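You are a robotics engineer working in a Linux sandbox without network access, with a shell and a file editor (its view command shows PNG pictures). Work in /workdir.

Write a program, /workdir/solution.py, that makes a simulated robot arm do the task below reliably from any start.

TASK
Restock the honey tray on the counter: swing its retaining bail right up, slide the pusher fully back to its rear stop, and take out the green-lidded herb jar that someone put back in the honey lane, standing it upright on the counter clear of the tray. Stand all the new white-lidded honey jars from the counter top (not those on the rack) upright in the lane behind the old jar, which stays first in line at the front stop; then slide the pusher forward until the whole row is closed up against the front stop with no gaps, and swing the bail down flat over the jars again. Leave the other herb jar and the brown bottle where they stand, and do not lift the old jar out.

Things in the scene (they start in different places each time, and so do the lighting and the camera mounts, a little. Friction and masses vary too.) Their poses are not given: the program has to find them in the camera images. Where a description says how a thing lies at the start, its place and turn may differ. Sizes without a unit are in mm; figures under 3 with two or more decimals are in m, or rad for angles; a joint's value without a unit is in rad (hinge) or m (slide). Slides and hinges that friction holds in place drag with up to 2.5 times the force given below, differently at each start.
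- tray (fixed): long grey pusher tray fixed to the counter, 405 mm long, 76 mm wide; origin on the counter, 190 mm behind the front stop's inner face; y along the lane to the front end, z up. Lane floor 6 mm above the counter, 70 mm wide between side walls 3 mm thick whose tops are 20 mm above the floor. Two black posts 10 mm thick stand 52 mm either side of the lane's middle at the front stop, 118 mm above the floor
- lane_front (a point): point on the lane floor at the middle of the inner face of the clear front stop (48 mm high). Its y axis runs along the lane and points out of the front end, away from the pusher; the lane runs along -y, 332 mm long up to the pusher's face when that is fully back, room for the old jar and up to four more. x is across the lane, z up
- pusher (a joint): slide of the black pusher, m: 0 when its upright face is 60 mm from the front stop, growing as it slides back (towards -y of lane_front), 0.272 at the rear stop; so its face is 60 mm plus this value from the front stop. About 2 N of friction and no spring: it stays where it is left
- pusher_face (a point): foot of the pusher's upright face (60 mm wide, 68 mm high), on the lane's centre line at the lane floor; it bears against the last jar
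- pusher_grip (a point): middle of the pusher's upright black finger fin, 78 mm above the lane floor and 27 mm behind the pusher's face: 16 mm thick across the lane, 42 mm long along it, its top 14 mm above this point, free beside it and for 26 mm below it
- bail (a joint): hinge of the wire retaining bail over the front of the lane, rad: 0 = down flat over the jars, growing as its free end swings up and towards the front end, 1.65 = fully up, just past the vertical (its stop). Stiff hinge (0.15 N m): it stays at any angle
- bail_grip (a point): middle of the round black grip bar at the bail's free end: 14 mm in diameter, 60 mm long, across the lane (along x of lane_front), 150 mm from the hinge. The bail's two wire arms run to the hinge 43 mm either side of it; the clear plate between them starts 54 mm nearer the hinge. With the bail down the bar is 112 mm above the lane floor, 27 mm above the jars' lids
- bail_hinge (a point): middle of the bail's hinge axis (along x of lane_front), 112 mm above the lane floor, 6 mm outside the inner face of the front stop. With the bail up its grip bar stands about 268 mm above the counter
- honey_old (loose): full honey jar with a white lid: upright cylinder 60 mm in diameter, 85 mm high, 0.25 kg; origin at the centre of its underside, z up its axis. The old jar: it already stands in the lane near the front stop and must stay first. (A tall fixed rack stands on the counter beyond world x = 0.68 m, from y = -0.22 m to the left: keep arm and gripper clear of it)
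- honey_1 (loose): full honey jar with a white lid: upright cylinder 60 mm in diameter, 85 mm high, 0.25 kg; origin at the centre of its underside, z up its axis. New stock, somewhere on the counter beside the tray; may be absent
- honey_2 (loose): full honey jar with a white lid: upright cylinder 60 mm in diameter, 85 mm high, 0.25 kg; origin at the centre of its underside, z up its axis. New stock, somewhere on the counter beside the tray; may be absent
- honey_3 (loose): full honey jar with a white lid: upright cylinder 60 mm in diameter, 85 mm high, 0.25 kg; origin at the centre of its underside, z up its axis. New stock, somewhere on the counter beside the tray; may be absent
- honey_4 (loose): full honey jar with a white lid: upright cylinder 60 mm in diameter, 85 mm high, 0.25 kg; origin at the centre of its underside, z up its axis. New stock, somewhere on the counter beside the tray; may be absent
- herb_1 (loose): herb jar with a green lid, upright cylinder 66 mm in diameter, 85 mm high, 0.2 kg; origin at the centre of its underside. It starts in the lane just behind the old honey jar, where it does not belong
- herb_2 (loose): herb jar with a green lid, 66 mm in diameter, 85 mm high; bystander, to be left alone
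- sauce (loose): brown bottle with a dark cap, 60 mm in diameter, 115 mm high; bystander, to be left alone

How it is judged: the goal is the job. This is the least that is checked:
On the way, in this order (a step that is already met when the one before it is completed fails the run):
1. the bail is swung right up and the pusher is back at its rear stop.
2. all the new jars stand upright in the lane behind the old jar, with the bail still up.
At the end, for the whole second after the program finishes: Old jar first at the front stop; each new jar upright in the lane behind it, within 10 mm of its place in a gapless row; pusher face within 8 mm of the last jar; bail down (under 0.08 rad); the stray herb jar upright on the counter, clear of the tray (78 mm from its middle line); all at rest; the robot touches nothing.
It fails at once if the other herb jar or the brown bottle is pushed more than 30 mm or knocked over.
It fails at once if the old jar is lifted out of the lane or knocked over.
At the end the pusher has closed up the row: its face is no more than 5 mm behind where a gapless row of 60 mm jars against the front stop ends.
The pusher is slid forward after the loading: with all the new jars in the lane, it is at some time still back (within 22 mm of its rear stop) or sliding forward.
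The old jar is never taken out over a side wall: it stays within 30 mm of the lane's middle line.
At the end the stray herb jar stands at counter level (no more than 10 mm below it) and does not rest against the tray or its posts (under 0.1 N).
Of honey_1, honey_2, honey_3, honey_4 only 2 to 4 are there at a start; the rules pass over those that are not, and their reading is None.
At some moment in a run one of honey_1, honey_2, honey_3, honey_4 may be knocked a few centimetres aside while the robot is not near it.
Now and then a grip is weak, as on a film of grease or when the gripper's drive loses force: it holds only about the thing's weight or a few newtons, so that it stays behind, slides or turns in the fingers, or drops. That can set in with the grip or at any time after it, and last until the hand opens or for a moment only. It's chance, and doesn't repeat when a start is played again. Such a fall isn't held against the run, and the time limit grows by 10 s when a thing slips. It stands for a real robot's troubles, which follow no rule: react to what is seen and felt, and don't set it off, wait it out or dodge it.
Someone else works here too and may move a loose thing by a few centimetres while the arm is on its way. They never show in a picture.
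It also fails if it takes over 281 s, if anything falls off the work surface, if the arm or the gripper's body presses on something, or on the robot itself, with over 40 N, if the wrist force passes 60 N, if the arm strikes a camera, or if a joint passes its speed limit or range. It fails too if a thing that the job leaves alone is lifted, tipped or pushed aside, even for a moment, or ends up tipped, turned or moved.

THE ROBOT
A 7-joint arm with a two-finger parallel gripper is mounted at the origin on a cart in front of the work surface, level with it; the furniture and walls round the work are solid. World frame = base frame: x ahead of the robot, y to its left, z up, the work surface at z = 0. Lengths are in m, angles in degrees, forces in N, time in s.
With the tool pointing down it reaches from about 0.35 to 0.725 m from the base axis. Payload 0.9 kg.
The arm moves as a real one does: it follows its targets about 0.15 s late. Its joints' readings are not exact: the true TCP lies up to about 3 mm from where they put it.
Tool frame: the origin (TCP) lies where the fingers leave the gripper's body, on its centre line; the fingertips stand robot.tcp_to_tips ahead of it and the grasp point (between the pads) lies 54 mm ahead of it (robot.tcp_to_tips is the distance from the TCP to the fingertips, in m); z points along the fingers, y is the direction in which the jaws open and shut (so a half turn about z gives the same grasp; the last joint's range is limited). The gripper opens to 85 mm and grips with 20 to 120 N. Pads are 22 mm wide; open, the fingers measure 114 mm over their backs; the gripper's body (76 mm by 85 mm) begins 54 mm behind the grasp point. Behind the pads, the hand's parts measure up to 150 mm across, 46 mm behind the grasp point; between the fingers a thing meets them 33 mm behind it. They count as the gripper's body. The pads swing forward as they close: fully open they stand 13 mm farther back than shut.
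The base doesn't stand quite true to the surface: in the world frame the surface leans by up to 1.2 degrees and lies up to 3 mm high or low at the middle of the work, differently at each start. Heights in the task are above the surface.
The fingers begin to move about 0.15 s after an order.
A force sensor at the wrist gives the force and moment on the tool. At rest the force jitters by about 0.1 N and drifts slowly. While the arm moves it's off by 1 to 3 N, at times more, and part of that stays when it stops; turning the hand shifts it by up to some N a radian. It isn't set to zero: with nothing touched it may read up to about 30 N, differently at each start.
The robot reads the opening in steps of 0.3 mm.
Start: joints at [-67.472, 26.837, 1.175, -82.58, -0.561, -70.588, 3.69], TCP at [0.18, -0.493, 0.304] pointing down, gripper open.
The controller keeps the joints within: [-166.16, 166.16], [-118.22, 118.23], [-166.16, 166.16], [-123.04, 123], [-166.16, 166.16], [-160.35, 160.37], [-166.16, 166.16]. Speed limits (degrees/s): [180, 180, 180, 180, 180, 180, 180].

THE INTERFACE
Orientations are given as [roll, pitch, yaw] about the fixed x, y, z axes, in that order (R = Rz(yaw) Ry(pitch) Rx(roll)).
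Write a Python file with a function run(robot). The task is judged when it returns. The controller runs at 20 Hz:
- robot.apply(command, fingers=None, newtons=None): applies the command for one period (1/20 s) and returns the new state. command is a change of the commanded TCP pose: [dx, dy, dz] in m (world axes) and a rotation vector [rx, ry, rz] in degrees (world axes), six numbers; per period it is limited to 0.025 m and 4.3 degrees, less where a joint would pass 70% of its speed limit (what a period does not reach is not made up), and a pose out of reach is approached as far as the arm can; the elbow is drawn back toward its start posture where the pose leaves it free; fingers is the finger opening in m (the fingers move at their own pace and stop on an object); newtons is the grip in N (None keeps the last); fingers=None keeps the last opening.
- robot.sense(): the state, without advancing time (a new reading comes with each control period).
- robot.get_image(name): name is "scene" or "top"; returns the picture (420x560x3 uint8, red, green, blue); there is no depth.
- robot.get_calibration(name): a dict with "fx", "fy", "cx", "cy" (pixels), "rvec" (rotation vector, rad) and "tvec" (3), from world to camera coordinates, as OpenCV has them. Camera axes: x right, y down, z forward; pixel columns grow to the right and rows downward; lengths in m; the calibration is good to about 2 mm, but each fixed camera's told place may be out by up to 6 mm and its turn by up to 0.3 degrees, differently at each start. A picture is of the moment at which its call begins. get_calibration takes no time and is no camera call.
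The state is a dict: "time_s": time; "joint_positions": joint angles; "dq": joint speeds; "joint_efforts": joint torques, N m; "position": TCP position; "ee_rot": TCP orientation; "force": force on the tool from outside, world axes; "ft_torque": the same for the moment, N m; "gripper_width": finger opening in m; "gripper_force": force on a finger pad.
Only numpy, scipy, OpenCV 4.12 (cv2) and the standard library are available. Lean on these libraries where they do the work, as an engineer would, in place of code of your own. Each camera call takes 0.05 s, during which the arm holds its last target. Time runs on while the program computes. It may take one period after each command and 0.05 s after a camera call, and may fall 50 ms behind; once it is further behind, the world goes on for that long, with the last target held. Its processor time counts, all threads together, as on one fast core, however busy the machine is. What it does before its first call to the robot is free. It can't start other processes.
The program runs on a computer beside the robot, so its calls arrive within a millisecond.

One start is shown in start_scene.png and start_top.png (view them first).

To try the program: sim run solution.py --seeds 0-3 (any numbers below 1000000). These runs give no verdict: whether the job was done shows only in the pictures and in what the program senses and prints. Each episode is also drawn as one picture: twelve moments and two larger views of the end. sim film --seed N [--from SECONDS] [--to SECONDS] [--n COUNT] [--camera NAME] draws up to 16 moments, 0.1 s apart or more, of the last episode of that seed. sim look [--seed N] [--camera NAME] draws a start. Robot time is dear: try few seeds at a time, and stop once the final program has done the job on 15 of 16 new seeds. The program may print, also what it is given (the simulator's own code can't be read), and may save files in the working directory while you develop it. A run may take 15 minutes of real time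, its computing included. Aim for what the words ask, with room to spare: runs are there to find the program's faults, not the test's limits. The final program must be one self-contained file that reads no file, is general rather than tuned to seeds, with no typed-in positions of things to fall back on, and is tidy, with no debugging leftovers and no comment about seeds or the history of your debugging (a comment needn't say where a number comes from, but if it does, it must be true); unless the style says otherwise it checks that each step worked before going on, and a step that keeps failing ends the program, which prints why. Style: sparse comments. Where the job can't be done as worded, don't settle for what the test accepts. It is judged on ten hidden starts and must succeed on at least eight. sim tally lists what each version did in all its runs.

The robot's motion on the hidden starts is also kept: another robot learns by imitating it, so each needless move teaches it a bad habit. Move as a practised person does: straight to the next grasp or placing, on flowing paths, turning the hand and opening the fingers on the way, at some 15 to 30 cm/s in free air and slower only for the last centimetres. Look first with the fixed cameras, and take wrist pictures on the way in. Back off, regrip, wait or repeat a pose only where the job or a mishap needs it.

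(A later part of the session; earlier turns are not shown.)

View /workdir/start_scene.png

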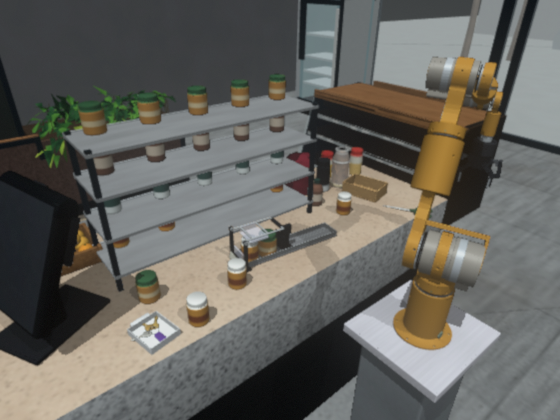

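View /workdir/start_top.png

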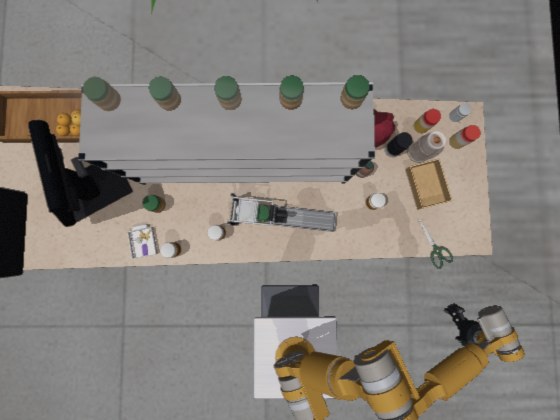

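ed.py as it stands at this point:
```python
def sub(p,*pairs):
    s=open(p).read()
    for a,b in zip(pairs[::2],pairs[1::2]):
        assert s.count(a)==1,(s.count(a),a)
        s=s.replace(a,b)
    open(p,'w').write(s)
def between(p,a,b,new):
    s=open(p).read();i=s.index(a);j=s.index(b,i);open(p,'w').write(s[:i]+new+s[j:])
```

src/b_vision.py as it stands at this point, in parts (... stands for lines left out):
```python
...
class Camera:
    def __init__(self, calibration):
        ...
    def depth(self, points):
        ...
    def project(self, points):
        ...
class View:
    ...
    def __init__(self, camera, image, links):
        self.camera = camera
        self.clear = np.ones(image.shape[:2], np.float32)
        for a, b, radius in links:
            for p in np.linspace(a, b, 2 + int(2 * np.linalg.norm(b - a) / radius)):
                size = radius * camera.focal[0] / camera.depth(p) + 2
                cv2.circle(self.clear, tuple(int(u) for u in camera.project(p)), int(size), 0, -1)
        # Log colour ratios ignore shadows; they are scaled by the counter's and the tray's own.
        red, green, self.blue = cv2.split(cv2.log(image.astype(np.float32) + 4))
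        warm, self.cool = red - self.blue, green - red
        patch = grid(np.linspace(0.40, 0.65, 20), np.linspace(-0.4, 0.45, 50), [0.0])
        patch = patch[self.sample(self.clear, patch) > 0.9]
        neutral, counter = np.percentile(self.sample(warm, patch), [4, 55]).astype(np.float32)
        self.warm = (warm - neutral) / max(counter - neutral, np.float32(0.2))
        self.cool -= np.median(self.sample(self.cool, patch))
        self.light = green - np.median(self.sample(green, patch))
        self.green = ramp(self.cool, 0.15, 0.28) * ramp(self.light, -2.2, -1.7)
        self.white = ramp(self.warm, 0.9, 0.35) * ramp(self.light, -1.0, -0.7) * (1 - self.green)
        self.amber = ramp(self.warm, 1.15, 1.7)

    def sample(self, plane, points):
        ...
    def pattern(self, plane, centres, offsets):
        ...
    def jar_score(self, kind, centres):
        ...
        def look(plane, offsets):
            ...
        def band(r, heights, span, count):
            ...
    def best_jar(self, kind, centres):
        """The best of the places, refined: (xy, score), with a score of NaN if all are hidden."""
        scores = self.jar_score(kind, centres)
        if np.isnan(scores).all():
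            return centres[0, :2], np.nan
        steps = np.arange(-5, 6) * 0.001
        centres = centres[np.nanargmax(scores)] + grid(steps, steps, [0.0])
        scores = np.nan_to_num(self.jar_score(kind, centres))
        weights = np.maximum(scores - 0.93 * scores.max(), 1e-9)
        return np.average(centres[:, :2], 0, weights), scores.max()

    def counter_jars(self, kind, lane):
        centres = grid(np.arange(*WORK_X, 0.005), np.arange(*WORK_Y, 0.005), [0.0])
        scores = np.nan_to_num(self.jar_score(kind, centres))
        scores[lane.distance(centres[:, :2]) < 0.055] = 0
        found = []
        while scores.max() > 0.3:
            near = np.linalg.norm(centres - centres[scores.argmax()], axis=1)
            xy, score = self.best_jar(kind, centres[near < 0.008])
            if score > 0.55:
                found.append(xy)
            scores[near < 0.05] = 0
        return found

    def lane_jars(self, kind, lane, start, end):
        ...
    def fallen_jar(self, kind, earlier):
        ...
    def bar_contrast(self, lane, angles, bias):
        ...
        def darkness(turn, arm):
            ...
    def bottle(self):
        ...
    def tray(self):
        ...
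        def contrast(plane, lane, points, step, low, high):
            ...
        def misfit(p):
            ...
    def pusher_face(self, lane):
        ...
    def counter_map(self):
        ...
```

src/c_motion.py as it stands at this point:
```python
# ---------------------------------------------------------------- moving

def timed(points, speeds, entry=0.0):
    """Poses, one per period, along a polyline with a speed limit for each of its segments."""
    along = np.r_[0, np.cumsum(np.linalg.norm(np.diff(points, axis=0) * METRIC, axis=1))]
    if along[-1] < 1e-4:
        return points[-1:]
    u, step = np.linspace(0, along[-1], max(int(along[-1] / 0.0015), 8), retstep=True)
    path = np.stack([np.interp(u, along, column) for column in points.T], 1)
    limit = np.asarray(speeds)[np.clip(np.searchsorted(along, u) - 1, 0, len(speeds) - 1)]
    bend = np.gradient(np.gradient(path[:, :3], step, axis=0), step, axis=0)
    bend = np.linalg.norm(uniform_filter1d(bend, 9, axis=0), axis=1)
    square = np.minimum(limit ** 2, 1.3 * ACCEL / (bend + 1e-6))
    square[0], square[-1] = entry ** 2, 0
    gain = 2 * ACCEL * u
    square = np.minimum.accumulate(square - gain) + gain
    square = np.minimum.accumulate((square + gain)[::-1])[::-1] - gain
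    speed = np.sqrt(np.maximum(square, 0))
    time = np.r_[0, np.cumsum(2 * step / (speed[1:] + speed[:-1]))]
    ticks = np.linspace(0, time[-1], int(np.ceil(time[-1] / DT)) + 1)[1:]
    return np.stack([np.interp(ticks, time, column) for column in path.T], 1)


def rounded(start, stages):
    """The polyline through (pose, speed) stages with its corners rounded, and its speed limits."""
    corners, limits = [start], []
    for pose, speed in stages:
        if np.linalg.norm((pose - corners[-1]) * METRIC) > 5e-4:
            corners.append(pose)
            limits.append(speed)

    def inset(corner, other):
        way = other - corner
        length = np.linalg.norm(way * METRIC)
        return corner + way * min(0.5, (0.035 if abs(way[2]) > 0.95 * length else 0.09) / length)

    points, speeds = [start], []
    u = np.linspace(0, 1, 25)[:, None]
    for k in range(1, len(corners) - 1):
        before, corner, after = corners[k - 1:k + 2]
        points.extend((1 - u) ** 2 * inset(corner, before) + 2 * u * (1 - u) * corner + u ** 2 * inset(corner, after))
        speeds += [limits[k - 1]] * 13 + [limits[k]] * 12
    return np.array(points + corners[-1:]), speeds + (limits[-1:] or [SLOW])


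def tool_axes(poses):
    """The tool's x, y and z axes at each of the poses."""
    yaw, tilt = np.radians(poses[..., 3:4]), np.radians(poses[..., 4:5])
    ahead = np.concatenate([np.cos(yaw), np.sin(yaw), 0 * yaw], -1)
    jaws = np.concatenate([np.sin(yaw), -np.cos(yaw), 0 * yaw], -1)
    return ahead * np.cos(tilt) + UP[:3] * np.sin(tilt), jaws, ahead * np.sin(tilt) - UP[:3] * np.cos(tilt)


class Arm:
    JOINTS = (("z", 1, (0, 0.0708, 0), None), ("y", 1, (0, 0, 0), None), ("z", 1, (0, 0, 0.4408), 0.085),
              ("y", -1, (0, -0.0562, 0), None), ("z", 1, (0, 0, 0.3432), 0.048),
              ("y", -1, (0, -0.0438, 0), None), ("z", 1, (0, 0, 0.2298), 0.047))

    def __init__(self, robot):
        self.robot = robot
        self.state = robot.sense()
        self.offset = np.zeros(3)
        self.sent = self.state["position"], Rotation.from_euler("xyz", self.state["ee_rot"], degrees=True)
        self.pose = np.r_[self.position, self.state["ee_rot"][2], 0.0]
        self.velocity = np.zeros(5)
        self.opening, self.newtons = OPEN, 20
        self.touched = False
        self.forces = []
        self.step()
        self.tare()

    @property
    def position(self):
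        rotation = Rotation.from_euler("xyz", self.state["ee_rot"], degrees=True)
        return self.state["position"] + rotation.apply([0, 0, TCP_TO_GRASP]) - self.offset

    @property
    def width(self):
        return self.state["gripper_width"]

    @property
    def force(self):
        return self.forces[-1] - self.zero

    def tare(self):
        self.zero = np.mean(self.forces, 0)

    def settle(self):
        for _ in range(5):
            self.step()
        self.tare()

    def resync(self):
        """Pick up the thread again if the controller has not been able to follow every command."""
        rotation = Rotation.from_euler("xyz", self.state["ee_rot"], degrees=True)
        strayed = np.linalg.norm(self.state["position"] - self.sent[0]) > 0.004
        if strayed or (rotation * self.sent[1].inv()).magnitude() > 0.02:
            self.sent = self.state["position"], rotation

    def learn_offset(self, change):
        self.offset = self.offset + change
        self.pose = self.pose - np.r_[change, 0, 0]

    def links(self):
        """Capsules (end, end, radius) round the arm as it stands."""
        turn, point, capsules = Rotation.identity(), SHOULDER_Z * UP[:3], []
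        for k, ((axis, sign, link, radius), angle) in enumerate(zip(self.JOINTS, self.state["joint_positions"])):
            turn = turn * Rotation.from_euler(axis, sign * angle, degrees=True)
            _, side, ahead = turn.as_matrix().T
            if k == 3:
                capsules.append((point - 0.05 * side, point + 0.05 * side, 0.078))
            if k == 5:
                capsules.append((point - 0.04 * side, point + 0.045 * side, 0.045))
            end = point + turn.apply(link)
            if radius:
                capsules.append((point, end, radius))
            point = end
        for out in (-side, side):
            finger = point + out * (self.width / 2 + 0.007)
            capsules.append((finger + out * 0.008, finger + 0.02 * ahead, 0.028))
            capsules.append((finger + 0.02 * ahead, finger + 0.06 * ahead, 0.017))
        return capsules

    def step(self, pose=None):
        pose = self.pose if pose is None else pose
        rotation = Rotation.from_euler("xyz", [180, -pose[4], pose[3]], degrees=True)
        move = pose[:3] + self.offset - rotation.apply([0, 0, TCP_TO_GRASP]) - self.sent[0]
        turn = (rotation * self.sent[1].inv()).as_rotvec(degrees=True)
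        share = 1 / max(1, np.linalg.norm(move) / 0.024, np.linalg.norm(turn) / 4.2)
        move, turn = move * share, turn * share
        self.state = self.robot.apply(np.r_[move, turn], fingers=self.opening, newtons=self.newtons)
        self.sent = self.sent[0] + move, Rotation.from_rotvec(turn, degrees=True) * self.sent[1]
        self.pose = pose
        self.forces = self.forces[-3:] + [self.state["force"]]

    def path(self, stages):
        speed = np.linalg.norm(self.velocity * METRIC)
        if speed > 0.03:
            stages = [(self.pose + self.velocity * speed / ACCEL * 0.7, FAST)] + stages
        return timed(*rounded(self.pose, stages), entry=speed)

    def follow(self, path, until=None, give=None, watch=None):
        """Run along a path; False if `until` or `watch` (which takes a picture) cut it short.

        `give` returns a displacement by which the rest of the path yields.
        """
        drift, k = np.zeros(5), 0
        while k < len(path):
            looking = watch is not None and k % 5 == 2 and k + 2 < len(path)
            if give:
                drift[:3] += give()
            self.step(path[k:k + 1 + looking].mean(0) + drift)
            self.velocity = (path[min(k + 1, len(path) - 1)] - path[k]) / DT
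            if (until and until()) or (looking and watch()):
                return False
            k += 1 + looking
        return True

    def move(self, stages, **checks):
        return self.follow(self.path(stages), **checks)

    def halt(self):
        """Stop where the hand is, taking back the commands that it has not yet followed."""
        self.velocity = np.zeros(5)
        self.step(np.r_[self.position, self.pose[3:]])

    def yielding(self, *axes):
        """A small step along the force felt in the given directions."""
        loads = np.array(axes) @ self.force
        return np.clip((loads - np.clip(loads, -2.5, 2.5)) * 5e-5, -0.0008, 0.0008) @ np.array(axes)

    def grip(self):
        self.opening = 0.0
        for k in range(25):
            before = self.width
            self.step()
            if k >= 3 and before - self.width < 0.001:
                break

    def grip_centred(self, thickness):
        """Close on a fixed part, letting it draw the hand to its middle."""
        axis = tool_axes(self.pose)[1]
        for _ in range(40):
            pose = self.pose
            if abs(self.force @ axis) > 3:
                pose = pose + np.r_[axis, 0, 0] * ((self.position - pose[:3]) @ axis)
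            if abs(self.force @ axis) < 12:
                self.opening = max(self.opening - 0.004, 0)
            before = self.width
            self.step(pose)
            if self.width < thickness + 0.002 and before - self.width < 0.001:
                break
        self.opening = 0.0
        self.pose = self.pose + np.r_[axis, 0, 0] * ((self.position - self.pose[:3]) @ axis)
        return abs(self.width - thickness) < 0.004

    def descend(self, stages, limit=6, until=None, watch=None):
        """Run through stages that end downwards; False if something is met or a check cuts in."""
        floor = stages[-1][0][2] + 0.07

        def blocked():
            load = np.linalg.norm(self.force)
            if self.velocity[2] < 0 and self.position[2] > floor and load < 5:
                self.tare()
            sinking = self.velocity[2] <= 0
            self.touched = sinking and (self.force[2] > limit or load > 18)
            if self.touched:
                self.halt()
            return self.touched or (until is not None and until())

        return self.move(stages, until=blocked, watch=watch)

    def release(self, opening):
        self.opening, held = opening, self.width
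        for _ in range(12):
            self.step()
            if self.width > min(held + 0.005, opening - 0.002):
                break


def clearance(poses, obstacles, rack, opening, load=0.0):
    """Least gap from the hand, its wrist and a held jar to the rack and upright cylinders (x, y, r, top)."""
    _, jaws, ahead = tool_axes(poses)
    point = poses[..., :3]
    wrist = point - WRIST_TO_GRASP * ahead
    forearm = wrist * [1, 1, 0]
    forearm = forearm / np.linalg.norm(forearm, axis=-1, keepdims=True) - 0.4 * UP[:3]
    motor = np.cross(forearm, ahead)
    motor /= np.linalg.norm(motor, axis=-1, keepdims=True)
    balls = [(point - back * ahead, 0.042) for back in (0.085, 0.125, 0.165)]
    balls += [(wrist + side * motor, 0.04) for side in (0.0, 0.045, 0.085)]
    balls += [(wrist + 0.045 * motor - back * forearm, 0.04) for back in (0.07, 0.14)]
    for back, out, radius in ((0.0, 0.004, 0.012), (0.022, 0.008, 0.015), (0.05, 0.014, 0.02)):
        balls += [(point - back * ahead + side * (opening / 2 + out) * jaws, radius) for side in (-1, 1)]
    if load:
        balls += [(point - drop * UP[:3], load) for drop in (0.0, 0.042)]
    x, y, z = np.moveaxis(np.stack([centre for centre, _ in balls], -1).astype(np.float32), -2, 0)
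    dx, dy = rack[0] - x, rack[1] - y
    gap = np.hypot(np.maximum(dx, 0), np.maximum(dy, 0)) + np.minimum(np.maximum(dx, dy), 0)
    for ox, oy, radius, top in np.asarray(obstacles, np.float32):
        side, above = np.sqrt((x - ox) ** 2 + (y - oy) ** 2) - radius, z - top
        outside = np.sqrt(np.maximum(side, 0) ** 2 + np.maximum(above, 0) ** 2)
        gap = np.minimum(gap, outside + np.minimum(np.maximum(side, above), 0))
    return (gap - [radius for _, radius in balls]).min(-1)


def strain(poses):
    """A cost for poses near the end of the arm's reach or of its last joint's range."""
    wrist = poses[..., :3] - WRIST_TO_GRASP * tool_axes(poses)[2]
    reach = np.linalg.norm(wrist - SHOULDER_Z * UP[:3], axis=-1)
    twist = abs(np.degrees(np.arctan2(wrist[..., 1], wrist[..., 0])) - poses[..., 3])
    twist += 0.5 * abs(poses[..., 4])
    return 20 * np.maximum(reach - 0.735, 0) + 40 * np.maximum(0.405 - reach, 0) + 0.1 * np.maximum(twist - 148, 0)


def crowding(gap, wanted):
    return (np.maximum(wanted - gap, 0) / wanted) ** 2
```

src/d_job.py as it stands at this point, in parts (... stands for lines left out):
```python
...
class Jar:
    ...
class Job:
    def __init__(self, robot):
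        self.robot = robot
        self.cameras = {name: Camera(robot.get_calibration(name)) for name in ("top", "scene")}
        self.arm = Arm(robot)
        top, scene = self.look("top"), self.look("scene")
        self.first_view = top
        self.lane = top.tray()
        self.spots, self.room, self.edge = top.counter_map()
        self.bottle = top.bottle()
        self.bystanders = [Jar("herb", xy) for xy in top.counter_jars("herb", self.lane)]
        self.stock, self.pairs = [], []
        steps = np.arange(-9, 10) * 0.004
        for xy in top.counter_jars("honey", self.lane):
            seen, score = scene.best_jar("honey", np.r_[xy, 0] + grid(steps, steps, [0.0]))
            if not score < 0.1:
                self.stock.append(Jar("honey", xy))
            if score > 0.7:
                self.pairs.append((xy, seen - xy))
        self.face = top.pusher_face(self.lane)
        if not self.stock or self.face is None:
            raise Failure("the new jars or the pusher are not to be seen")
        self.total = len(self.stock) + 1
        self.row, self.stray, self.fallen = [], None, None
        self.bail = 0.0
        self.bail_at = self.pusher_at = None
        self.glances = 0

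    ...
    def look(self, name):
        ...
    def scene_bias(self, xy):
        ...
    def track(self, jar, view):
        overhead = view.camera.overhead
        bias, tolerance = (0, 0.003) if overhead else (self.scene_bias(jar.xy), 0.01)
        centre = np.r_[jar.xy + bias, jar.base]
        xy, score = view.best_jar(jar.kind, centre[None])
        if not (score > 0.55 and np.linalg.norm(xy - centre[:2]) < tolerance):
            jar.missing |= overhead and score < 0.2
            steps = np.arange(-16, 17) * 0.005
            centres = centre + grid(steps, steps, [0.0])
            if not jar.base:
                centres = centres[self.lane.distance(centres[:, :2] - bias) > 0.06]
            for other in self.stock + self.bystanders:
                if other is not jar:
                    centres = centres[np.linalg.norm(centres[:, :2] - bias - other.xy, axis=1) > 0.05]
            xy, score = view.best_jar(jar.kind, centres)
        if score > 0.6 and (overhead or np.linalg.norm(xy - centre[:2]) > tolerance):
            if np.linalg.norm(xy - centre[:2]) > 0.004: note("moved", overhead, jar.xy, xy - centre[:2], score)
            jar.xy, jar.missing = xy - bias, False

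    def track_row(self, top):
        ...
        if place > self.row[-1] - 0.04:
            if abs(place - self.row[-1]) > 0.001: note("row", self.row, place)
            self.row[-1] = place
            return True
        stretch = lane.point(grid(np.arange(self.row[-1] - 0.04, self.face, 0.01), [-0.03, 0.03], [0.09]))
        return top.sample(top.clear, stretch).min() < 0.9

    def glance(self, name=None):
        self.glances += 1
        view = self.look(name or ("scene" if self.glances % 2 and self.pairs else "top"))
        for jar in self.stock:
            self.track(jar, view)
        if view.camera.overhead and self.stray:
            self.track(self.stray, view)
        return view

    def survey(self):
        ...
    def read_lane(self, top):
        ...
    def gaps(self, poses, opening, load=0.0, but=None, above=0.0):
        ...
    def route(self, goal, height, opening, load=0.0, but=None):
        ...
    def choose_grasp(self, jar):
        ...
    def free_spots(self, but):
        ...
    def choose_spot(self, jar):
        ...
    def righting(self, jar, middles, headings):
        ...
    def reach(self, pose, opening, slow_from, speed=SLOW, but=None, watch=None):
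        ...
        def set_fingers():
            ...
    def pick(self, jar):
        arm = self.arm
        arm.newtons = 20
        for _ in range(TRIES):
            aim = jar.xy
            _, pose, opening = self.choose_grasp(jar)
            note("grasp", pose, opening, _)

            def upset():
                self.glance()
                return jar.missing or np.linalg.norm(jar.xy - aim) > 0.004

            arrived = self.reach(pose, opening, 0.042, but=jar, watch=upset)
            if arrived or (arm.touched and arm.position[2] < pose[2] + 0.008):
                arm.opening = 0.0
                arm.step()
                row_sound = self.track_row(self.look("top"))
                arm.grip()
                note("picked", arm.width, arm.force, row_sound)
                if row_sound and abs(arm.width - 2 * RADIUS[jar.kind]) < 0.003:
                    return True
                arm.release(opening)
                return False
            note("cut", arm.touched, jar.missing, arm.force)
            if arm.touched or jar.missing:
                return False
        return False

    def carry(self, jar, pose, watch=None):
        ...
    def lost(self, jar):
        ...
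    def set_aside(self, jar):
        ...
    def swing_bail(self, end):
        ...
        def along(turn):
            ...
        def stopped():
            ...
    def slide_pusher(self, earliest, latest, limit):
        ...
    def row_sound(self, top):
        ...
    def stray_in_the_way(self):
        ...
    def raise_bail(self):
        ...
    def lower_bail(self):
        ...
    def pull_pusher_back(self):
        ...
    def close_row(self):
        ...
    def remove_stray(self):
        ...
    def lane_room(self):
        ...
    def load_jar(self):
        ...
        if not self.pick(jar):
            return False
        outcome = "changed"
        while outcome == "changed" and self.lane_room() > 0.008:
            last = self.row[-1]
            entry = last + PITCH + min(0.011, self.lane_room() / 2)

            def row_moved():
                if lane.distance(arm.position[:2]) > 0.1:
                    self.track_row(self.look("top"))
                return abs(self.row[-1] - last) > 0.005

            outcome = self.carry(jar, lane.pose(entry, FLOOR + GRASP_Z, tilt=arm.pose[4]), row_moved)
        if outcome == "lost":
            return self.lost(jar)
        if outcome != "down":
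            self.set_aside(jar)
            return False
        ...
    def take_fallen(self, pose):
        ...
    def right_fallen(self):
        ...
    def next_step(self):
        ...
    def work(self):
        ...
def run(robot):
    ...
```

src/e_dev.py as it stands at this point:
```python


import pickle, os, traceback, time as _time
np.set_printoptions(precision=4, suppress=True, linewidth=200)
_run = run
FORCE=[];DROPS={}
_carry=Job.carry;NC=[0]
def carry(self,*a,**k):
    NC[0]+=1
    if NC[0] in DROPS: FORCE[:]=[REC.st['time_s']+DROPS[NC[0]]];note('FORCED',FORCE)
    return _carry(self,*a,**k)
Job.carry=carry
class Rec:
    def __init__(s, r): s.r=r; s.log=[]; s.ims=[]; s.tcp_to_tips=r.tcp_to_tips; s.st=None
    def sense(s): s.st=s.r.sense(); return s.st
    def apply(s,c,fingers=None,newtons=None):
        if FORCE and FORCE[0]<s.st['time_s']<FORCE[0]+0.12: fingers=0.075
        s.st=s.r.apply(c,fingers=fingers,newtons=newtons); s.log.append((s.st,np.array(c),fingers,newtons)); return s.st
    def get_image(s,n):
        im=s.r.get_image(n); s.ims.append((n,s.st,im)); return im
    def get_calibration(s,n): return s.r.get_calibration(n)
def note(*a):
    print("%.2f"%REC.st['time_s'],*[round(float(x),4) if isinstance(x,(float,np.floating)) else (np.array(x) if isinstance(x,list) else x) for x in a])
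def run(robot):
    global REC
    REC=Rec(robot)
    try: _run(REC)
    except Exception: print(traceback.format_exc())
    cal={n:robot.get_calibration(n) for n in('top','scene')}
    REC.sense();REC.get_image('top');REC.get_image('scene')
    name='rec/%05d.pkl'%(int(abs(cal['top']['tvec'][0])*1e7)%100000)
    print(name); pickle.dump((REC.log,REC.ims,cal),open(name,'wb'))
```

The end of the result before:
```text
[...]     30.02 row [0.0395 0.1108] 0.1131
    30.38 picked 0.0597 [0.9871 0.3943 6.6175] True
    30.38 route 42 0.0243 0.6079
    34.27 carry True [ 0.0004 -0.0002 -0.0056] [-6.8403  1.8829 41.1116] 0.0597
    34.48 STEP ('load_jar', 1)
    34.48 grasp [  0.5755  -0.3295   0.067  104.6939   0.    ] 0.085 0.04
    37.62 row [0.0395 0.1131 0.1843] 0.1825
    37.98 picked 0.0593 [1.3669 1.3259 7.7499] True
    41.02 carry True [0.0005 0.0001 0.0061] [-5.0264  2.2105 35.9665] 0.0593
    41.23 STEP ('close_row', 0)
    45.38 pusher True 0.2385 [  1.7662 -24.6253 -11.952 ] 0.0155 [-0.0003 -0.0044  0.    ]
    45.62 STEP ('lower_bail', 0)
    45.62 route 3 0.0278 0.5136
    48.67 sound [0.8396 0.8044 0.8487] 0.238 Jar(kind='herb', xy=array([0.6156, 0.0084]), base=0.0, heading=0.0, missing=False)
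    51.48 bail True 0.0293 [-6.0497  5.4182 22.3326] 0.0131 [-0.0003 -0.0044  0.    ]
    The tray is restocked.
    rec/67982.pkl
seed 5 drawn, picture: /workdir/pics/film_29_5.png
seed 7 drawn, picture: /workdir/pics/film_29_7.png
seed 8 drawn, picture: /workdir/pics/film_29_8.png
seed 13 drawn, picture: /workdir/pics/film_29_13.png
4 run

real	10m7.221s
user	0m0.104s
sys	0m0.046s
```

```bash
cd /workdir; wc -l src/*; python3 - <<'E'
import pickle,numpy as np,cv2
from scipy.spatial.transform import Rotation as R
L=[]
for n in('23905','81339','67982'):
    log,ims,cal=pickle.load(open(f'rec/{n}.pkl','rb'));print(len(ims))
    T=np.array([l[0]['time_s'] for l in log]);P=np.array([l[0]['position']+R.from_euler('xyz',l[0]['ee_rot'],degrees=True).apply([0,0,.054]) for l in log])
    v=np.linalg.norm(np.diff(P,axis=0),axis=1)/np.diff(T)
    im=np.full((560,1700,3),255,'u1')
    cv2.polylines(im,[np.c_[(0.55-P[:,1])*850,(0.72-P[:,0])*850].astype('i4')],False,(0,0,200),1,cv2.LINE_AA)
    cv2.polylines(im,[np.c_[850+(0.55-P[:,1])*800,(0.4-P[:,2])*850].astype('i4')],False,(200,0,0),1,cv2.LINE_AA)
    cv2.polylines(im,[np.c_[T[1:]*27,550-v*500].astype('i4')],False,(0,0,0),1,cv2.LINE_AA)
    for y in(.15,.3): cv2.line(im,(0,int(550-y*500)),(1700,int(550-y*500)),(0,200,0))
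    L.append(im)
cv2.imwrite('o.png',np.vstack(L))
E
```

View /workdir/o.png

```text
   95 src/a_head.py
  240 src/b_vision.py
  259 src/c_motion.py
  539 src/d_job.py
   32 src/e_dev.py
 1165 total
88
90
73
```

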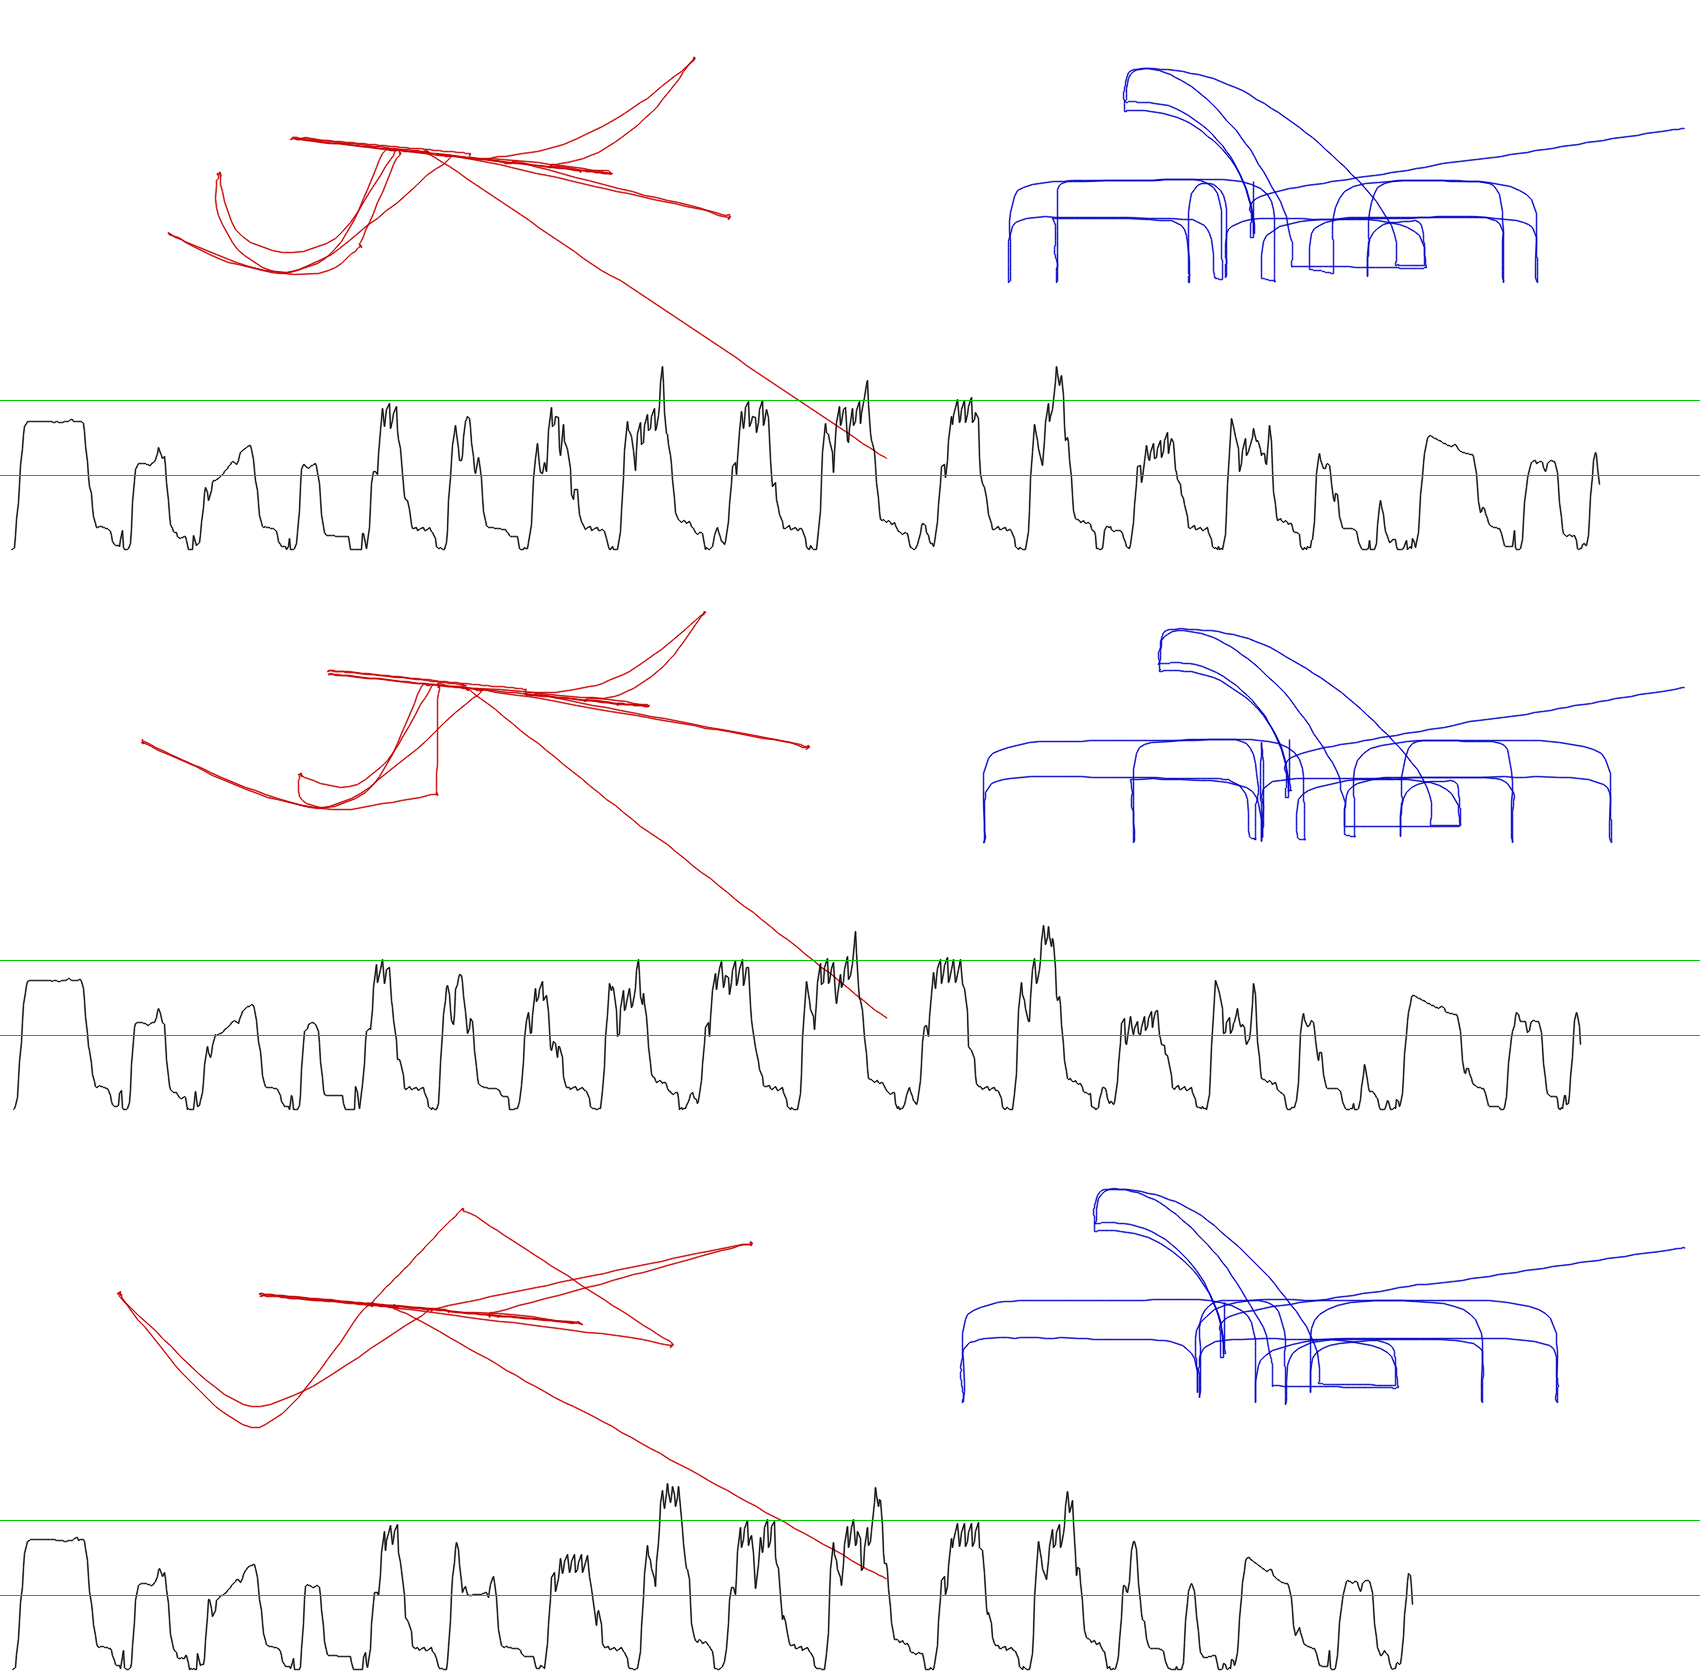

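```bash
cd /workdir; python3 - <<'E'
from ed import *
p='src/b_vision.py'
between(p,'        self.clear = np.ones','        # Log colour','        self.clear = camera.unhidden(links)\n')
sub(p,'''astype(np.float32)


class View''','''astype(np.float32)

    def unhidden(self, links):
        """A picture-sized mask that is 0 where the arm's capsules are and 1 elsewhere."""
        mask = np.ones((420, 560), np.float32)
        for a, b, radius in links:
            points = np.linspace(a, b, 2 + int(2 * np.linalg.norm(b - a) / radius))
            for (u, v), depth in zip(self.project(points), self.depth(points)):
                cv2.circle(mask, (int(u), int(v)), int(radius * self.focal[0] / depth + 2), 0, -1)
        return mask

    def sees(self, xy, links):
        """Whether a jar at a place would show past the arm."""
        outline = np.r_[xy, 0] + np.r_[ring(0.033, JAR_HEIGHT, 8), ring(0.02, 0.03, 4)]
        u, v = np.clip(self.project(outline), 0, [559, 419]).astype(int).T
        return self.unhidden(links)[v, u].mean() > 0.9


class View''',
"with a score of NaN if all are hidden","with a score of NaN if it is partly hidden",
'''        scores = np.nan_to_num(self.jar_score(kind, centres))
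        weights =''','''        scores = self.jar_score(kind, centres)
        if np.isnan(scores).any():
            return centres[:, :2].mean(0), np.nan
        weights =''')
p='src/c_motion.py'
between(p,'    def follow','    def move','''    def follow(self, path, until=None, give=None, watch=None):
        """Run along a path; False if `until` or `watch` cuts it short.

        `give` returns a displacement by which the rest of the path yields. `watch` is a pair
        of functions: one names a camera worth a look, the other takes and judges the picture.
        """
        drift, k, next_look = np.zeros(5), 0, 0
        while k < len(path):
            camera = watch and next_look <= k < len(path) - 2 and watch[0]()
            periods = 2 if camera else 1
            if give:
                drift[:3] += give()
            self.step(path[k:k + periods].mean(0) + drift)
            self.velocity = (path[min(k + 1, len(path) - 1)] - path[k]) / DT
            if (until and until()) or (camera and watch[1](camera)):
                return False
            next_look = k + 8 if camera else next_look
            k += periods
        return True

''')
p='src/d_job.py'
sub(p,'        self.glances = 0\n','',
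'''    def glance(self, name=None):
        self.glances += 1
        view = self.look(name or ("scene" if self.glances % 2 and self.pairs else "top"))''','''    def camera_on(self, xy, names):
        links = self.arm.links()
        return next((name for name in names if self.cameras[name].sees(xy, links)), None)

    def glance(self, name):
        view = self.look(name)''',
'''            aim = jar.xy
''','''            aims = [(other, other.xy) for other in [jar] + self.stock if np.linalg.norm(other.xy - jar.xy) < 0.17]
''',
'''            def upset():
                self.glance()
                return jar.missing or np.linalg.norm(jar.xy - aim) > 0.004
''','''            def camera():
                near = np.linalg.norm(arm.position[:2] - jar.xy) < 0.3 and arm.position[2] > 0.09
                return near and self.camera_on(jar.xy, ["top", "scene"] if jar in self.stock and self.pairs else ["top"])

            def upset(name):
                self.glance(name)
                return jar.missing or any(np.linalg.norm(other.xy - xy) > 0.004 for other, xy in aims)
''','watch=upset','watch=(camera, upset)',
'self.track_row(self.look("top"))\n                arm.grip','self.track_row(self.glance("top"))\n                arm.grip',
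'''            def row_moved():
                if lane.distance(arm.position[:2]) > 0.1:
                    self.track_row(self.look("top"))
                return abs(self.row[-1] - last) > 0.005

            outcome = self.carry(jar, lane.pose(entry, FLOOR + GRASP_Z, tilt=arm.pose[4]), row_moved)''','''            pose = lane.pose(entry, FLOOR + GRASP_Z, tilt=arm.pose[4])

            def camera():
                near = 0.1 < np.linalg.norm(arm.position[:2] - pose[:2]) < 0.25 and arm.position[2] > 0.16
                return near and self.camera_on(lane.point([last, 0, 0])[:2], ["top"])

            def row_moved(name):
                self.track_row(self.look(name))
                return abs(self.row[-1] - last) > 0.005

            outcome = self.carry(jar, pose, (camera, row_moved))''',
'''        for jar in self.stock:
            self.track(jar, view)''','''        for jar in self.stock:
            if jar.xy is not None:
                self.track(jar, view)''',
'            if jar.xy is not None:\n                self.track(jar, view)','            self.track(jar, view)',
'if score > 0.6 and (overhead or np.linalg.norm(xy - centre[:2]) > tolerance):','if (score > 0.55) if overhead else (score > 0.7 and np.linalg.norm(xy - centre[:2]) > tolerance):')
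sub('src/e_dev.py','print(name);','print(name,len(REC.ims),"pictures"); REC.ims=REC.ims[:2]+REC.ims[2:][-68:];')
E
cat src/[a-e]_*.py > dev.py; sed 's/DROPS={}/DROPS={1:1.0,4:1.3,6:1.6,8:0.9}/' dev.py > drop.py;  time sim run drop.py --seeds 20-23 2>&1 | grep -v ' route \| grasp \| row '
```

```text
seed 20: ran (97.91 s, 1.21 s of it while the program computed)
  peaks (forces smoothed over 0.04 s; joint_speed as a share of its limit): {'wrist_N': 31.89, 'joint_speed': 0.38}; upsets: ['honey_2 was moved 26 mm at 25.8 s']
  printed:
    0.05 STEP ('raise_bail', 3)
    7.40 bail True 1.6603 [ 4.541  -9.7717  3.6399] 0.0131 [-0.0001  0.0078  0.    ]
    7.65 STEP ('pull_pusher_back', 3)
    13.20 pusher True 0.3261 [-4.0675 15.5462  8.0815] 0.0155 [-0.0006  0.0078  0.    ]
    13.25 lane [0.0386] Jar(kind='herb', xy=array([0.5061, 0.0004]), base=0.006, heading=0.0, missing=False)
    13.50 STEP ('remove_stray', 3)
    16.35 picked 0.0655 [ 1.0852  1.2938 10.9903] True
    16.35 FORCED [17.35]
    17.80 carry False [-0.0498 -0.0114  0.1214] [-0.2606  1.0695 -0.0657] 0.0549
    The herb jar slipped out of the fingers.
    19.65 survey 0.332 [0.0379] [[ 0.5603 -0.3825]
     [ 0.4513 -0.3608]
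     [ 0.4164  0.2753]] None Jar(kind='herb', xy=array([ 0.628, -0.004]), base=np.float64(0.0), heading=4, missing=False)
    19.65 STEP ('right_fallen', 3)
    19.65 righting [[  0.6579  -0.0019   0.036    4.     -50.    ]] [164.3725]
    19.65 lay [ 0.628 -0.004  0.036  4.     0.   ] [  0.45    0.43    0.036 150.      0.   ] 1.0827
    24.21 fallen grip 0.0649 [ 0.0004 -0.0004  0.0009]
    30.01 carry True [ 0.001   0.0005 -0.0067] [-2.3232 -1.0098 16.016 ] 0.0649
    32.56 survey 0.332 [0.0379] [[ 0.3949  0.2915]
     [ 0.5603 -0.3825]
     [ 0.4513 -0.3608]] None Jar(kind='herb', xy=array([0.444, 0.428]), base=np.float64(0.0), heading=148, missing=False)
    32.56 STEP ('right_fallen', 3)
    32.56 righting [[  0.4186   0.4439   0.036  148.     -50.    ]] [0.8034]
    32.56 lay [  0.444   0.428   0.036 148.      0.   ] [  0.435   0.43    0.036 180.      0.   ] 0.6602
    37.20 fallen grip 0.0645 [0.0003 0.0001 0.001 ]
    40.25 carry True [ 0.0001 -0.0001  0.0008] [-2.9934 -1.2258 21.0757] 0.0645
    42.90 survey 0.332 [0.0379] [[ 0.395   0.2915]
     [ 0.5603 -0.3825]
     [ 0.4513 -0.3608]] None Jar(kind='herb', xy=array([0.438, 0.422]), base=np.float64(0.0), heading=180, missing=False)
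    42.90 STEP ('right_fallen', 3)
    42.90 righting [[ 0.408  0.422  0.036  0.    50.   ]] [0.5794]
    42.90 lay [0.438 0.422 0.036 0.    0.   ] [  0.465   0.415   0.036 -30.      0.   ] 0.8107
    48.30 fallen grip 0.0645 [0.0005 0.0001 0.0004]
    48.30 FORCED [49.6]
    50.05 carry False [ 0.0003 -0.      0.0512] [0.0395 0.0513 0.235 ] 0.0549
    52.50 survey 0.332 [0.0379] [[ 0.3949  0.2915]
     [ 0.5603 -0.3825]
     [ 0.4514 -0.3608]] None Jar(kind='herb', xy=array([0.458, 0.408]), base=np.float64(0.0), heading=152, missing=False)
    52.50 STEP ('right_fallen', 3)
    52.50 righting [[  0.4315   0.4221   0.036  -28.      50.    ]] [0.4432]
    57.10 fallen grip 0.0642 [ 0.0004 -0.0001  0.0012]
    61.00 stood [ 0.0004 -0.0005  0.0022] 0.0642
    63.40 survey 0.332 [0.0378] [[ 0.395   0.2915]
     [ 0.5603 -0.3825]
     [ 0.4514 -0.3608]] Jar(kind='herb', xy=array([0.4483, 0.4125]), base=0.0, heading=0.0, missing=False) None
    63.40 STEP ('load_jar', 3)
    67.20 picked 0.0593 [-0.18   -0.0518  3.6244] True
    70.80 carry True [ 0.0003 -0.0003  0.0054] [-4.5873  1.2274 28.2483] 0.0593
    71.00 STEP ('load_jar', 2)
    74.40 picked 0.0597 [-0.046   1.5641 10.2571] True
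    74.40 FORCED [76.]
    76.50 carry False [ 0.0012 -0.001   0.0608] [ 0.2889 -0.2321 -1.0211] 0.0466
    The honey jar slipped out of the fingers.
    78.10 survey 0.332 [0.0324 0.0926 0.1616] [[ 0.5603 -0.3826]] Jar(kind='herb', xy=array([0.4483, 0.4125]), base=0.0, heading=0.0, missing=False) None
    78.10 STEP ('load_jar', 1)
    81.65 picked 0.0597 [-1.6168  1.2918  9.4715] True
    85.20 carry True [ 0.0008 -0.0007 -0.0033] [-3.7964  2.6048 29.0762] 0.0597
    85.40 STEP ('close_row', 0)
    89.70 pusher True 0.2386 [  4.6372 -24.5673  -6.7513] 0.0155 [-0.0006  0.0078  0.    ]
    89.95 STEP ('lower_bail', 0)
    93.00 sound [0.9175 0.9308 0.9758] 0.2356 Jar(kind='herb', xy=array([0.4483, 0.4126]), base=0.0, heading=0.0, missing=False)
    95.60 bail True 0.069 [-5.5097  5.9725 29.5218] 0.0131 [-0.0006  0.0078  0.    ]
    The tray is restocked.
    rec/64347.pkl 39 pictures
seed 21: stopped at 22.11 s: the force at the wrist passed 60 N (22.11 s, 0.63 s of it while the program computed)
  peaks (forces smoothed over 0.04 s; joint_speed as a share of its limit): {'wrist_N': 67.44, 'joint_speed': 0.37}
  printed:
    0.05 STEP ('raise_bail', 3)
    7.33 bail True 1.6605 [  0.3049 -12.2268   7.4847] 0.0131 [-0.0009 -0.0053  0.    ]
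    7.58 STEP ('pull_pusher_back', 3)
    13.53 pusher True 0.3285 [ 2.8375 15.3728  6.491 ] 0.0159 [-0.0051 -0.0045  0.    ]
    13.58 lane [0.0283] Jar(kind='herb', xy=array([0.5045, 0.0733]), base=0.006, heading=0.0, missing=False)
    13.83 STEP ('remove_stray', 3)
    16.73 picked 0.0655 [ 0.7078  0.8487 12.6118] True
    16.73 FORCED [17.7333]
    18.18 carry False [-0.0298  0.0272  0.1207] [-0.0218  1.1463 -0.5344] 0.0549
    The herb jar slipped out of the fingers.
    20.13 survey 0.332 [0.0277] [[ 0.5057  0.3935]
     [ 0.5636 -0.241 ]
     [ 0.4575 -0.327 ]] None Jar(kind='herb', xy=array([0.648, 0.088]), base=np.float64(0.0), heading=88, missing=False)
    20.13 STEP ('right_fallen', 3)
    20.13 righting [[  0.649   0.118   0.036  88.    -50.   ]] [10.8628]
    20.13 lay [ 0.648  0.088  0.036 88.     0.   ] [ 0.435  0.265  0.036 90.     0.   ] 2.4349
seed 22: ran (61.53 s, 0.68 s of it while the program computed)
  peaks (forces smoothed over 0.04 s; joint_speed as a share of its limit): {'wrist_N': 39.43, 'joint_speed': 0.39}
  printed:
    0.05 STEP ('raise_bail', 4)
    6.96 bail True 1.6513 [  1.7122 -10.7323   6.4959] 0.0131 [-0.0001  0.001   0.    ]
    7.21 STEP ('pull_pusher_back', 4)
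    13.26 pusher True 0.3324 [ 1.3316 15.1958  6.3685] 0.0155 [0.0002 0.0011 0.    ]
    13.31 lane [0.0314] Jar(kind='herb', xy=array([0.4563, 0.0578]), base=0.006, heading=0.0, missing=False)
    13.56 STEP ('remove_stray', 4)
    16.46 picked 0.0655 [ 0.4689  0.9034 11.797 ] True
    16.46 FORCED [17.4583]
    17.91 carry False [-0.0336 -0.0112  0.1204] [-0.3791 -0.3251  0.219 ] 0.0549
    The herb jar slipped out of the fingers.
    19.96 survey 0.332 [0.0318] [[ 0.5716  0.3963]
     [ 0.4813  0.3264]
     [ 0.658  -0.2822]
     [ 0.4176 -0.3217]] Jar(kind='herb', xy=array([0.5484, 0.0709]), base=0.0, heading=0.0, missing=False) None
    19.96 STEP ('load_jar', 4)
    23.61 picked 0.0593 [ 0.2569  1.051  10.8572] True
    27.31 carry True [ 0.0002 -0.0002  0.0024] [-4.0126  2.0316 34.0714] 0.0593
    27.86 STEP ('load_jar', 3)
    31.76 picked 0.0593 [ 0.6228  0.758  10.2287] True
    35.66 carry True [ 0.0003 -0.001   0.004 ] [-4.9057  2.2468 33.8867] 0.0593
    36.26 STEP ('load_jar', 2)
    39.51 picked 0.0597 [ 1.0129  1.5303 13.3222] True
    39.51 FORCED [40.8083]
    41.31 carry False [ 0.0009 -0.0058  0.0923] [ 0.16    0.2513 -0.1186] 0.0466
    The honey jar slipped out of the fingers.
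    42.86 survey 0.332 [0.0322 0.0929 0.1551] [[ 0.658  -0.2823]] Jar(kind='herb', xy=array([0.5484, 0.0709]), base=0.0, heading=0.0, missing=False) Jar(kind='honey', xy=array([ 0.458, -0.052]), base=np.float64(0.006), heading=4, missing=False)
    42.86 STEP ('right_fallen', 1)
    42.86 righting [[  0.4879  -0.0499   0.033    4.     -50.    ]] [19.9549]
    42.86 lay [ 0.458 -0.052  0.043  4.     0.   ] [  0.585   0.28    0.033 -90.      0.   ] 0.7562
    46.77 survey 0.332 [0.0322 0.093  0.1554] [[ 0.658  -0.2823]] Jar(kind='herb', xy=array([0.5484, 0.071 ]), base=0.0, heading=0.0, missing=False) Jar(kind='honey', xy=array([ 0.458, -0.052]), base=np.float64(0.006), heading=4, missing=False)
    46.77 STEP ('right_fallen', 1)
    46.77 righting [[  0.4879  -0.0499   0.033    4.     -50.    ]] [19.9156]
    46.77 lay [ 0.458 -0.052  0.043  4.     0.   ] [ 0.585 -0.155  0.033 90.     0.   ] 0.6966
    50.09 survey 0.332 [0.0322 0.0929 0.1553] [[ 0.658  -0.2823]] Jar(kind='herb', xy=array([0.5484, 0.0709]), base=0.0, heading=0.0, missing=False) Jar(kind='honey', xy=array([ 0.458, -0.052]), base=np.float64(0.006), heading=4, missing=False)
    50.09 STEP ('right_fallen', 1)
    50.09 righting [[  0.4879  -0.0499   0.033    4.     -50.    ]] [19.9156]
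    50.09 lay [ 0.458 -0.052  0.043  4.     0.   ] [ 0.585 -0.155  0.033 90.     0.   ] 0.6962
    53.42 survey 0.332 [0.0321 0.0929 0.1554] [[ 0.658  -0.2823]] Jar(kind='herb', xy=array([0.5484, 0.0709]), base=0.0, heading=0.0, missing=False) Jar(kind='honey', xy=array([ 0.458, -0.052]), base=np.float64(0.006), heading=4, missing=False)
    53.42 STEP ('right_fallen', 1)
    53.42 righting [[  0.4879  -0.0499   0.033    4.     -50.    ]] [19.9156]
    53.42 lay [ 0.458 -0.052  0.043  4.     0.   ] [  0.585   0.28    0.033 -90.      0.   ] 0.7169
    56.72 survey 0.332 [0.0321 0.093  0.1554] [[ 0.658  -0.2823]] Jar(kind='herb', xy=array([0.5483, 0.0709]), base=0.0, heading=0.0, missing=False) Jar(kind='honey', xy=array([ 0.458, -0.052]), base=np.float64(0.006), heading=4, missing=False)
    56.72 STEP ('right_fallen', 1)
    56.72 righting [[  0.4879  -0.0499   0.033    4.     -50.    ]] [19.9156]
    56.72 lay [ 0.458 -0.052  0.043  4.     0.   ] [ 0.585 -0.155  0.033 90.     0.   ] 0.6962
    60.02 survey 0.332 [0.0322 0.093  0.1555] [[ 0.658  -0.2823]] Jar(kind='herb', xy=array([0.5484, 0.0709]), base=0.0, heading=0.0, missing=False) Jar(kind='honey', xy=array([ 0.458, -0.052]), base=np.float64(0.006), heading=4, missing=False)
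    Stopped: the step 'right_fallen' keeps failing.
    rec/28293.pkl 41 pictures
seed 23: ran (84.84 s, 0.94 s of it while the program computed)
  peaks (forces smoothed over 0.04 s; joint_speed as a share of its limit): {'wrist_N': 22.79, 'joint_speed': 0.35}; upsets: ['honey_1 was moved 27 mm at 3.5 s', 'honey_4 knocked at 34.0 s']
  printed:
    0.05 STEP ('raise_bail', 4)
    7.38 bail True 1.6604 [  0.8887 -10.1681   5.6538] 0.0131 [0.0005 0.0029 0.    ]
    7.62 STEP ('pull_pusher_back', 4)
    13.43 pusher True 0.3312 [ 1.5233 15.9831  3.2213] 0.0155 [-0.0019  0.0033  0.    ]
    13.47 moved True [0.444  0.3085] [0.0212 0.0167] 0.98
    13.47 lane [0.0291] Jar(kind='herb', xy=array([0.5558, 0.1611]), base=0.006, heading=0.0, missing=False)
    13.72 STEP ('remove_stray', 4)
    16.62 picked 0.0655 [-0.4548  1.613  12.4035] True
    16.62 FORCED [17.625]
    18.07 carry False [0.001  0.0006 0.0674] [-0.361  -0.1077 -0.5938] 0.0549
    The herb jar slipped out of the fingers.
    19.52 survey 0.332 [0.0291] [[ 0.4651  0.3252]
     [ 0.5984 -0.2211]
     [ 0.5037  0.3936]
     [ 0.5333 -0.4314]] None None
    19.52 STEP ('load_jar', 4)
    22.82 picked 0.0593 [-0.8589  0.6069  8.2504] True
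    26.43 carry True [0.0007 0.     0.0036] [-4.1859 -0.5604 23.1551] 0.0593
    26.93 STEP ('load_jar', 3)
    30.27 picked 0.0593 [0.6486 1.6219 7.4904] True
    33.77 carry True [ 0.0005 -0.0003  0.0037] [-3.1225  0.8307 19.2098] 0.0593
    34.38 STEP ('load_jar', 2)
    35.17 moved True [ 0.5984 -0.2211] [-0.0382 -0.055 ] 0.9827
    35.17 cut False False [ 0.098  -1.0407  0.638 ]
    37.98 picked 0.0597 [-1.3409  1.9148 10.0669] True
    37.98 FORCED [39.275]
    39.77 carry False [ 0.0035 -0.033   0.1094] [-0.4629  0.3385  0.4061] 0.0466
    The honey jar slipped out of the fingers.
    41.38 survey 0.332 [0.0292] [[ 0.5333 -0.4314]] None Jar(kind='honey', xy=array([0.536, 0.03 ]), base=np.float64(0.006), heading=72, missing=False)
    41.38 STEP ('right_fallen', 1)
    41.38 righting [[  0.5453   0.0585   0.033   72.     -50.    ]] [10.5388]
    41.38 lay [ 0.536  0.03   0.043 72.     0.   ] [ 0.48  -0.29   0.033 60.     0.   ] 0.1339
    45.48 fallen grip 0.0586 [ 0.0006 -0.0002  0.001 ]
    49.08 carry True [ 0.0002 -0.0003  0.008 ] [-3.3182  3.696  24.8771] 0.0586
    51.27 survey 0.332 [0.0293 0.0936 0.1553] [[ 0.5332 -0.4314]] None Jar(kind='honey', xy=array([ 0.472, -0.292]), base=np.float64(0.0), heading=60, missing=False)
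    51.27 STEP ('right_fallen', 1)
    51.27 righting [[  0.487  -0.266   0.033  60.    -50.   ]] [0.0105]
    55.81 fallen grip 0.059 [ 0.0003 -0.0004  0.0009]
    59.66 stood [ 0.0002 -0.0006  0.0033] 0.059
    61.86 survey 0.332 [0.0292 0.0936 0.1553] [[ 0.4701 -0.2944]
     [ 0.5333 -0.4314]] None None
    61.86 STEP ('load_jar', 2)
    64.86 picked 0.0597 [ 0.539  -0.0234  8.1364] True
    64.86 FORCED [66.4583]
    66.86 carry False [-0.0031 -0.012   0.0999] [-0.4927  0.239   0.2945] 0.0538
    The honey jar slipped out of the fingers.
    68.66 survey 0.332 [0.0293] [[ 0.5333 -0.4315]] None Jar(kind='honey', xy=array([0.65 , 0.052]), base=np.float64(0.0), heading=0, missing=False)
    68.66 STEP ('right_fallen', 1)
    68.66 righting [[  0.68    0.052   0.033   0.    -50.   ]] [192.4538]
    68.66 lay [0.65  0.052 0.033 0.    0.   ] [ 0.495 -0.275  0.033 60.     0.   ] 0.2814
    73.79 survey 0.332 [0.0292] [[ 0.5332 -0.4314]] None Jar(kind='honey', xy=array([0.65 , 0.052]), base=np.float64(0.0), heading=0, missing=False)
    73.79 STEP ('right_fallen', 1)
    73.79 righting [[  0.68    0.052   0.033   0.    -50.   ]] [192.4133]
    73.79 lay [0.65  0.052 0.033 0.    0.   ] [ 0.495 -0.275  0.033 60.     0.   ] 0.22
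    78.51 survey 0.332 [0.0292] [[ 0.5332 -0.4314]] None Jar(kind='honey', xy=array([0.65 , 0.052]), base=np.float64(0.0), heading=0, missing=False)
    78.51 STEP ('right_fallen', 1)
    78.51 righting [[  0.68    0.052   0.033   0.    -50.   ]] [192.4133]
    78.51 lay [0.65  0.052 0.033 0.    0.   ] [ 0.495 -0.275  0.033 60.     0.   ] 0.22
    83.27 survey 0.332 [0.0292] [[ 0.5333 -0.4314]] None Jar(kind='honey', xy=array([0.65 , 0.052]), base=np.float64(0.0), heading=0, missing=False)
    Stopped: the step 'right_fallen' keeps failing.
    rec/10309.pkl 52 pictures
seed 20 drawn, picture: /workdir/pics/film_33_20.png
seed 21 drawn, picture: /workdir/pics/film_33_21.png
seed 22 drawn, picture: /workdir/pics/film_33_22.png
seed 23 drawn, picture: /workdir/pics/film_33_23.png
4 run

real	5m3.690s
user	0m0.090s
sys	0m0.038s
```

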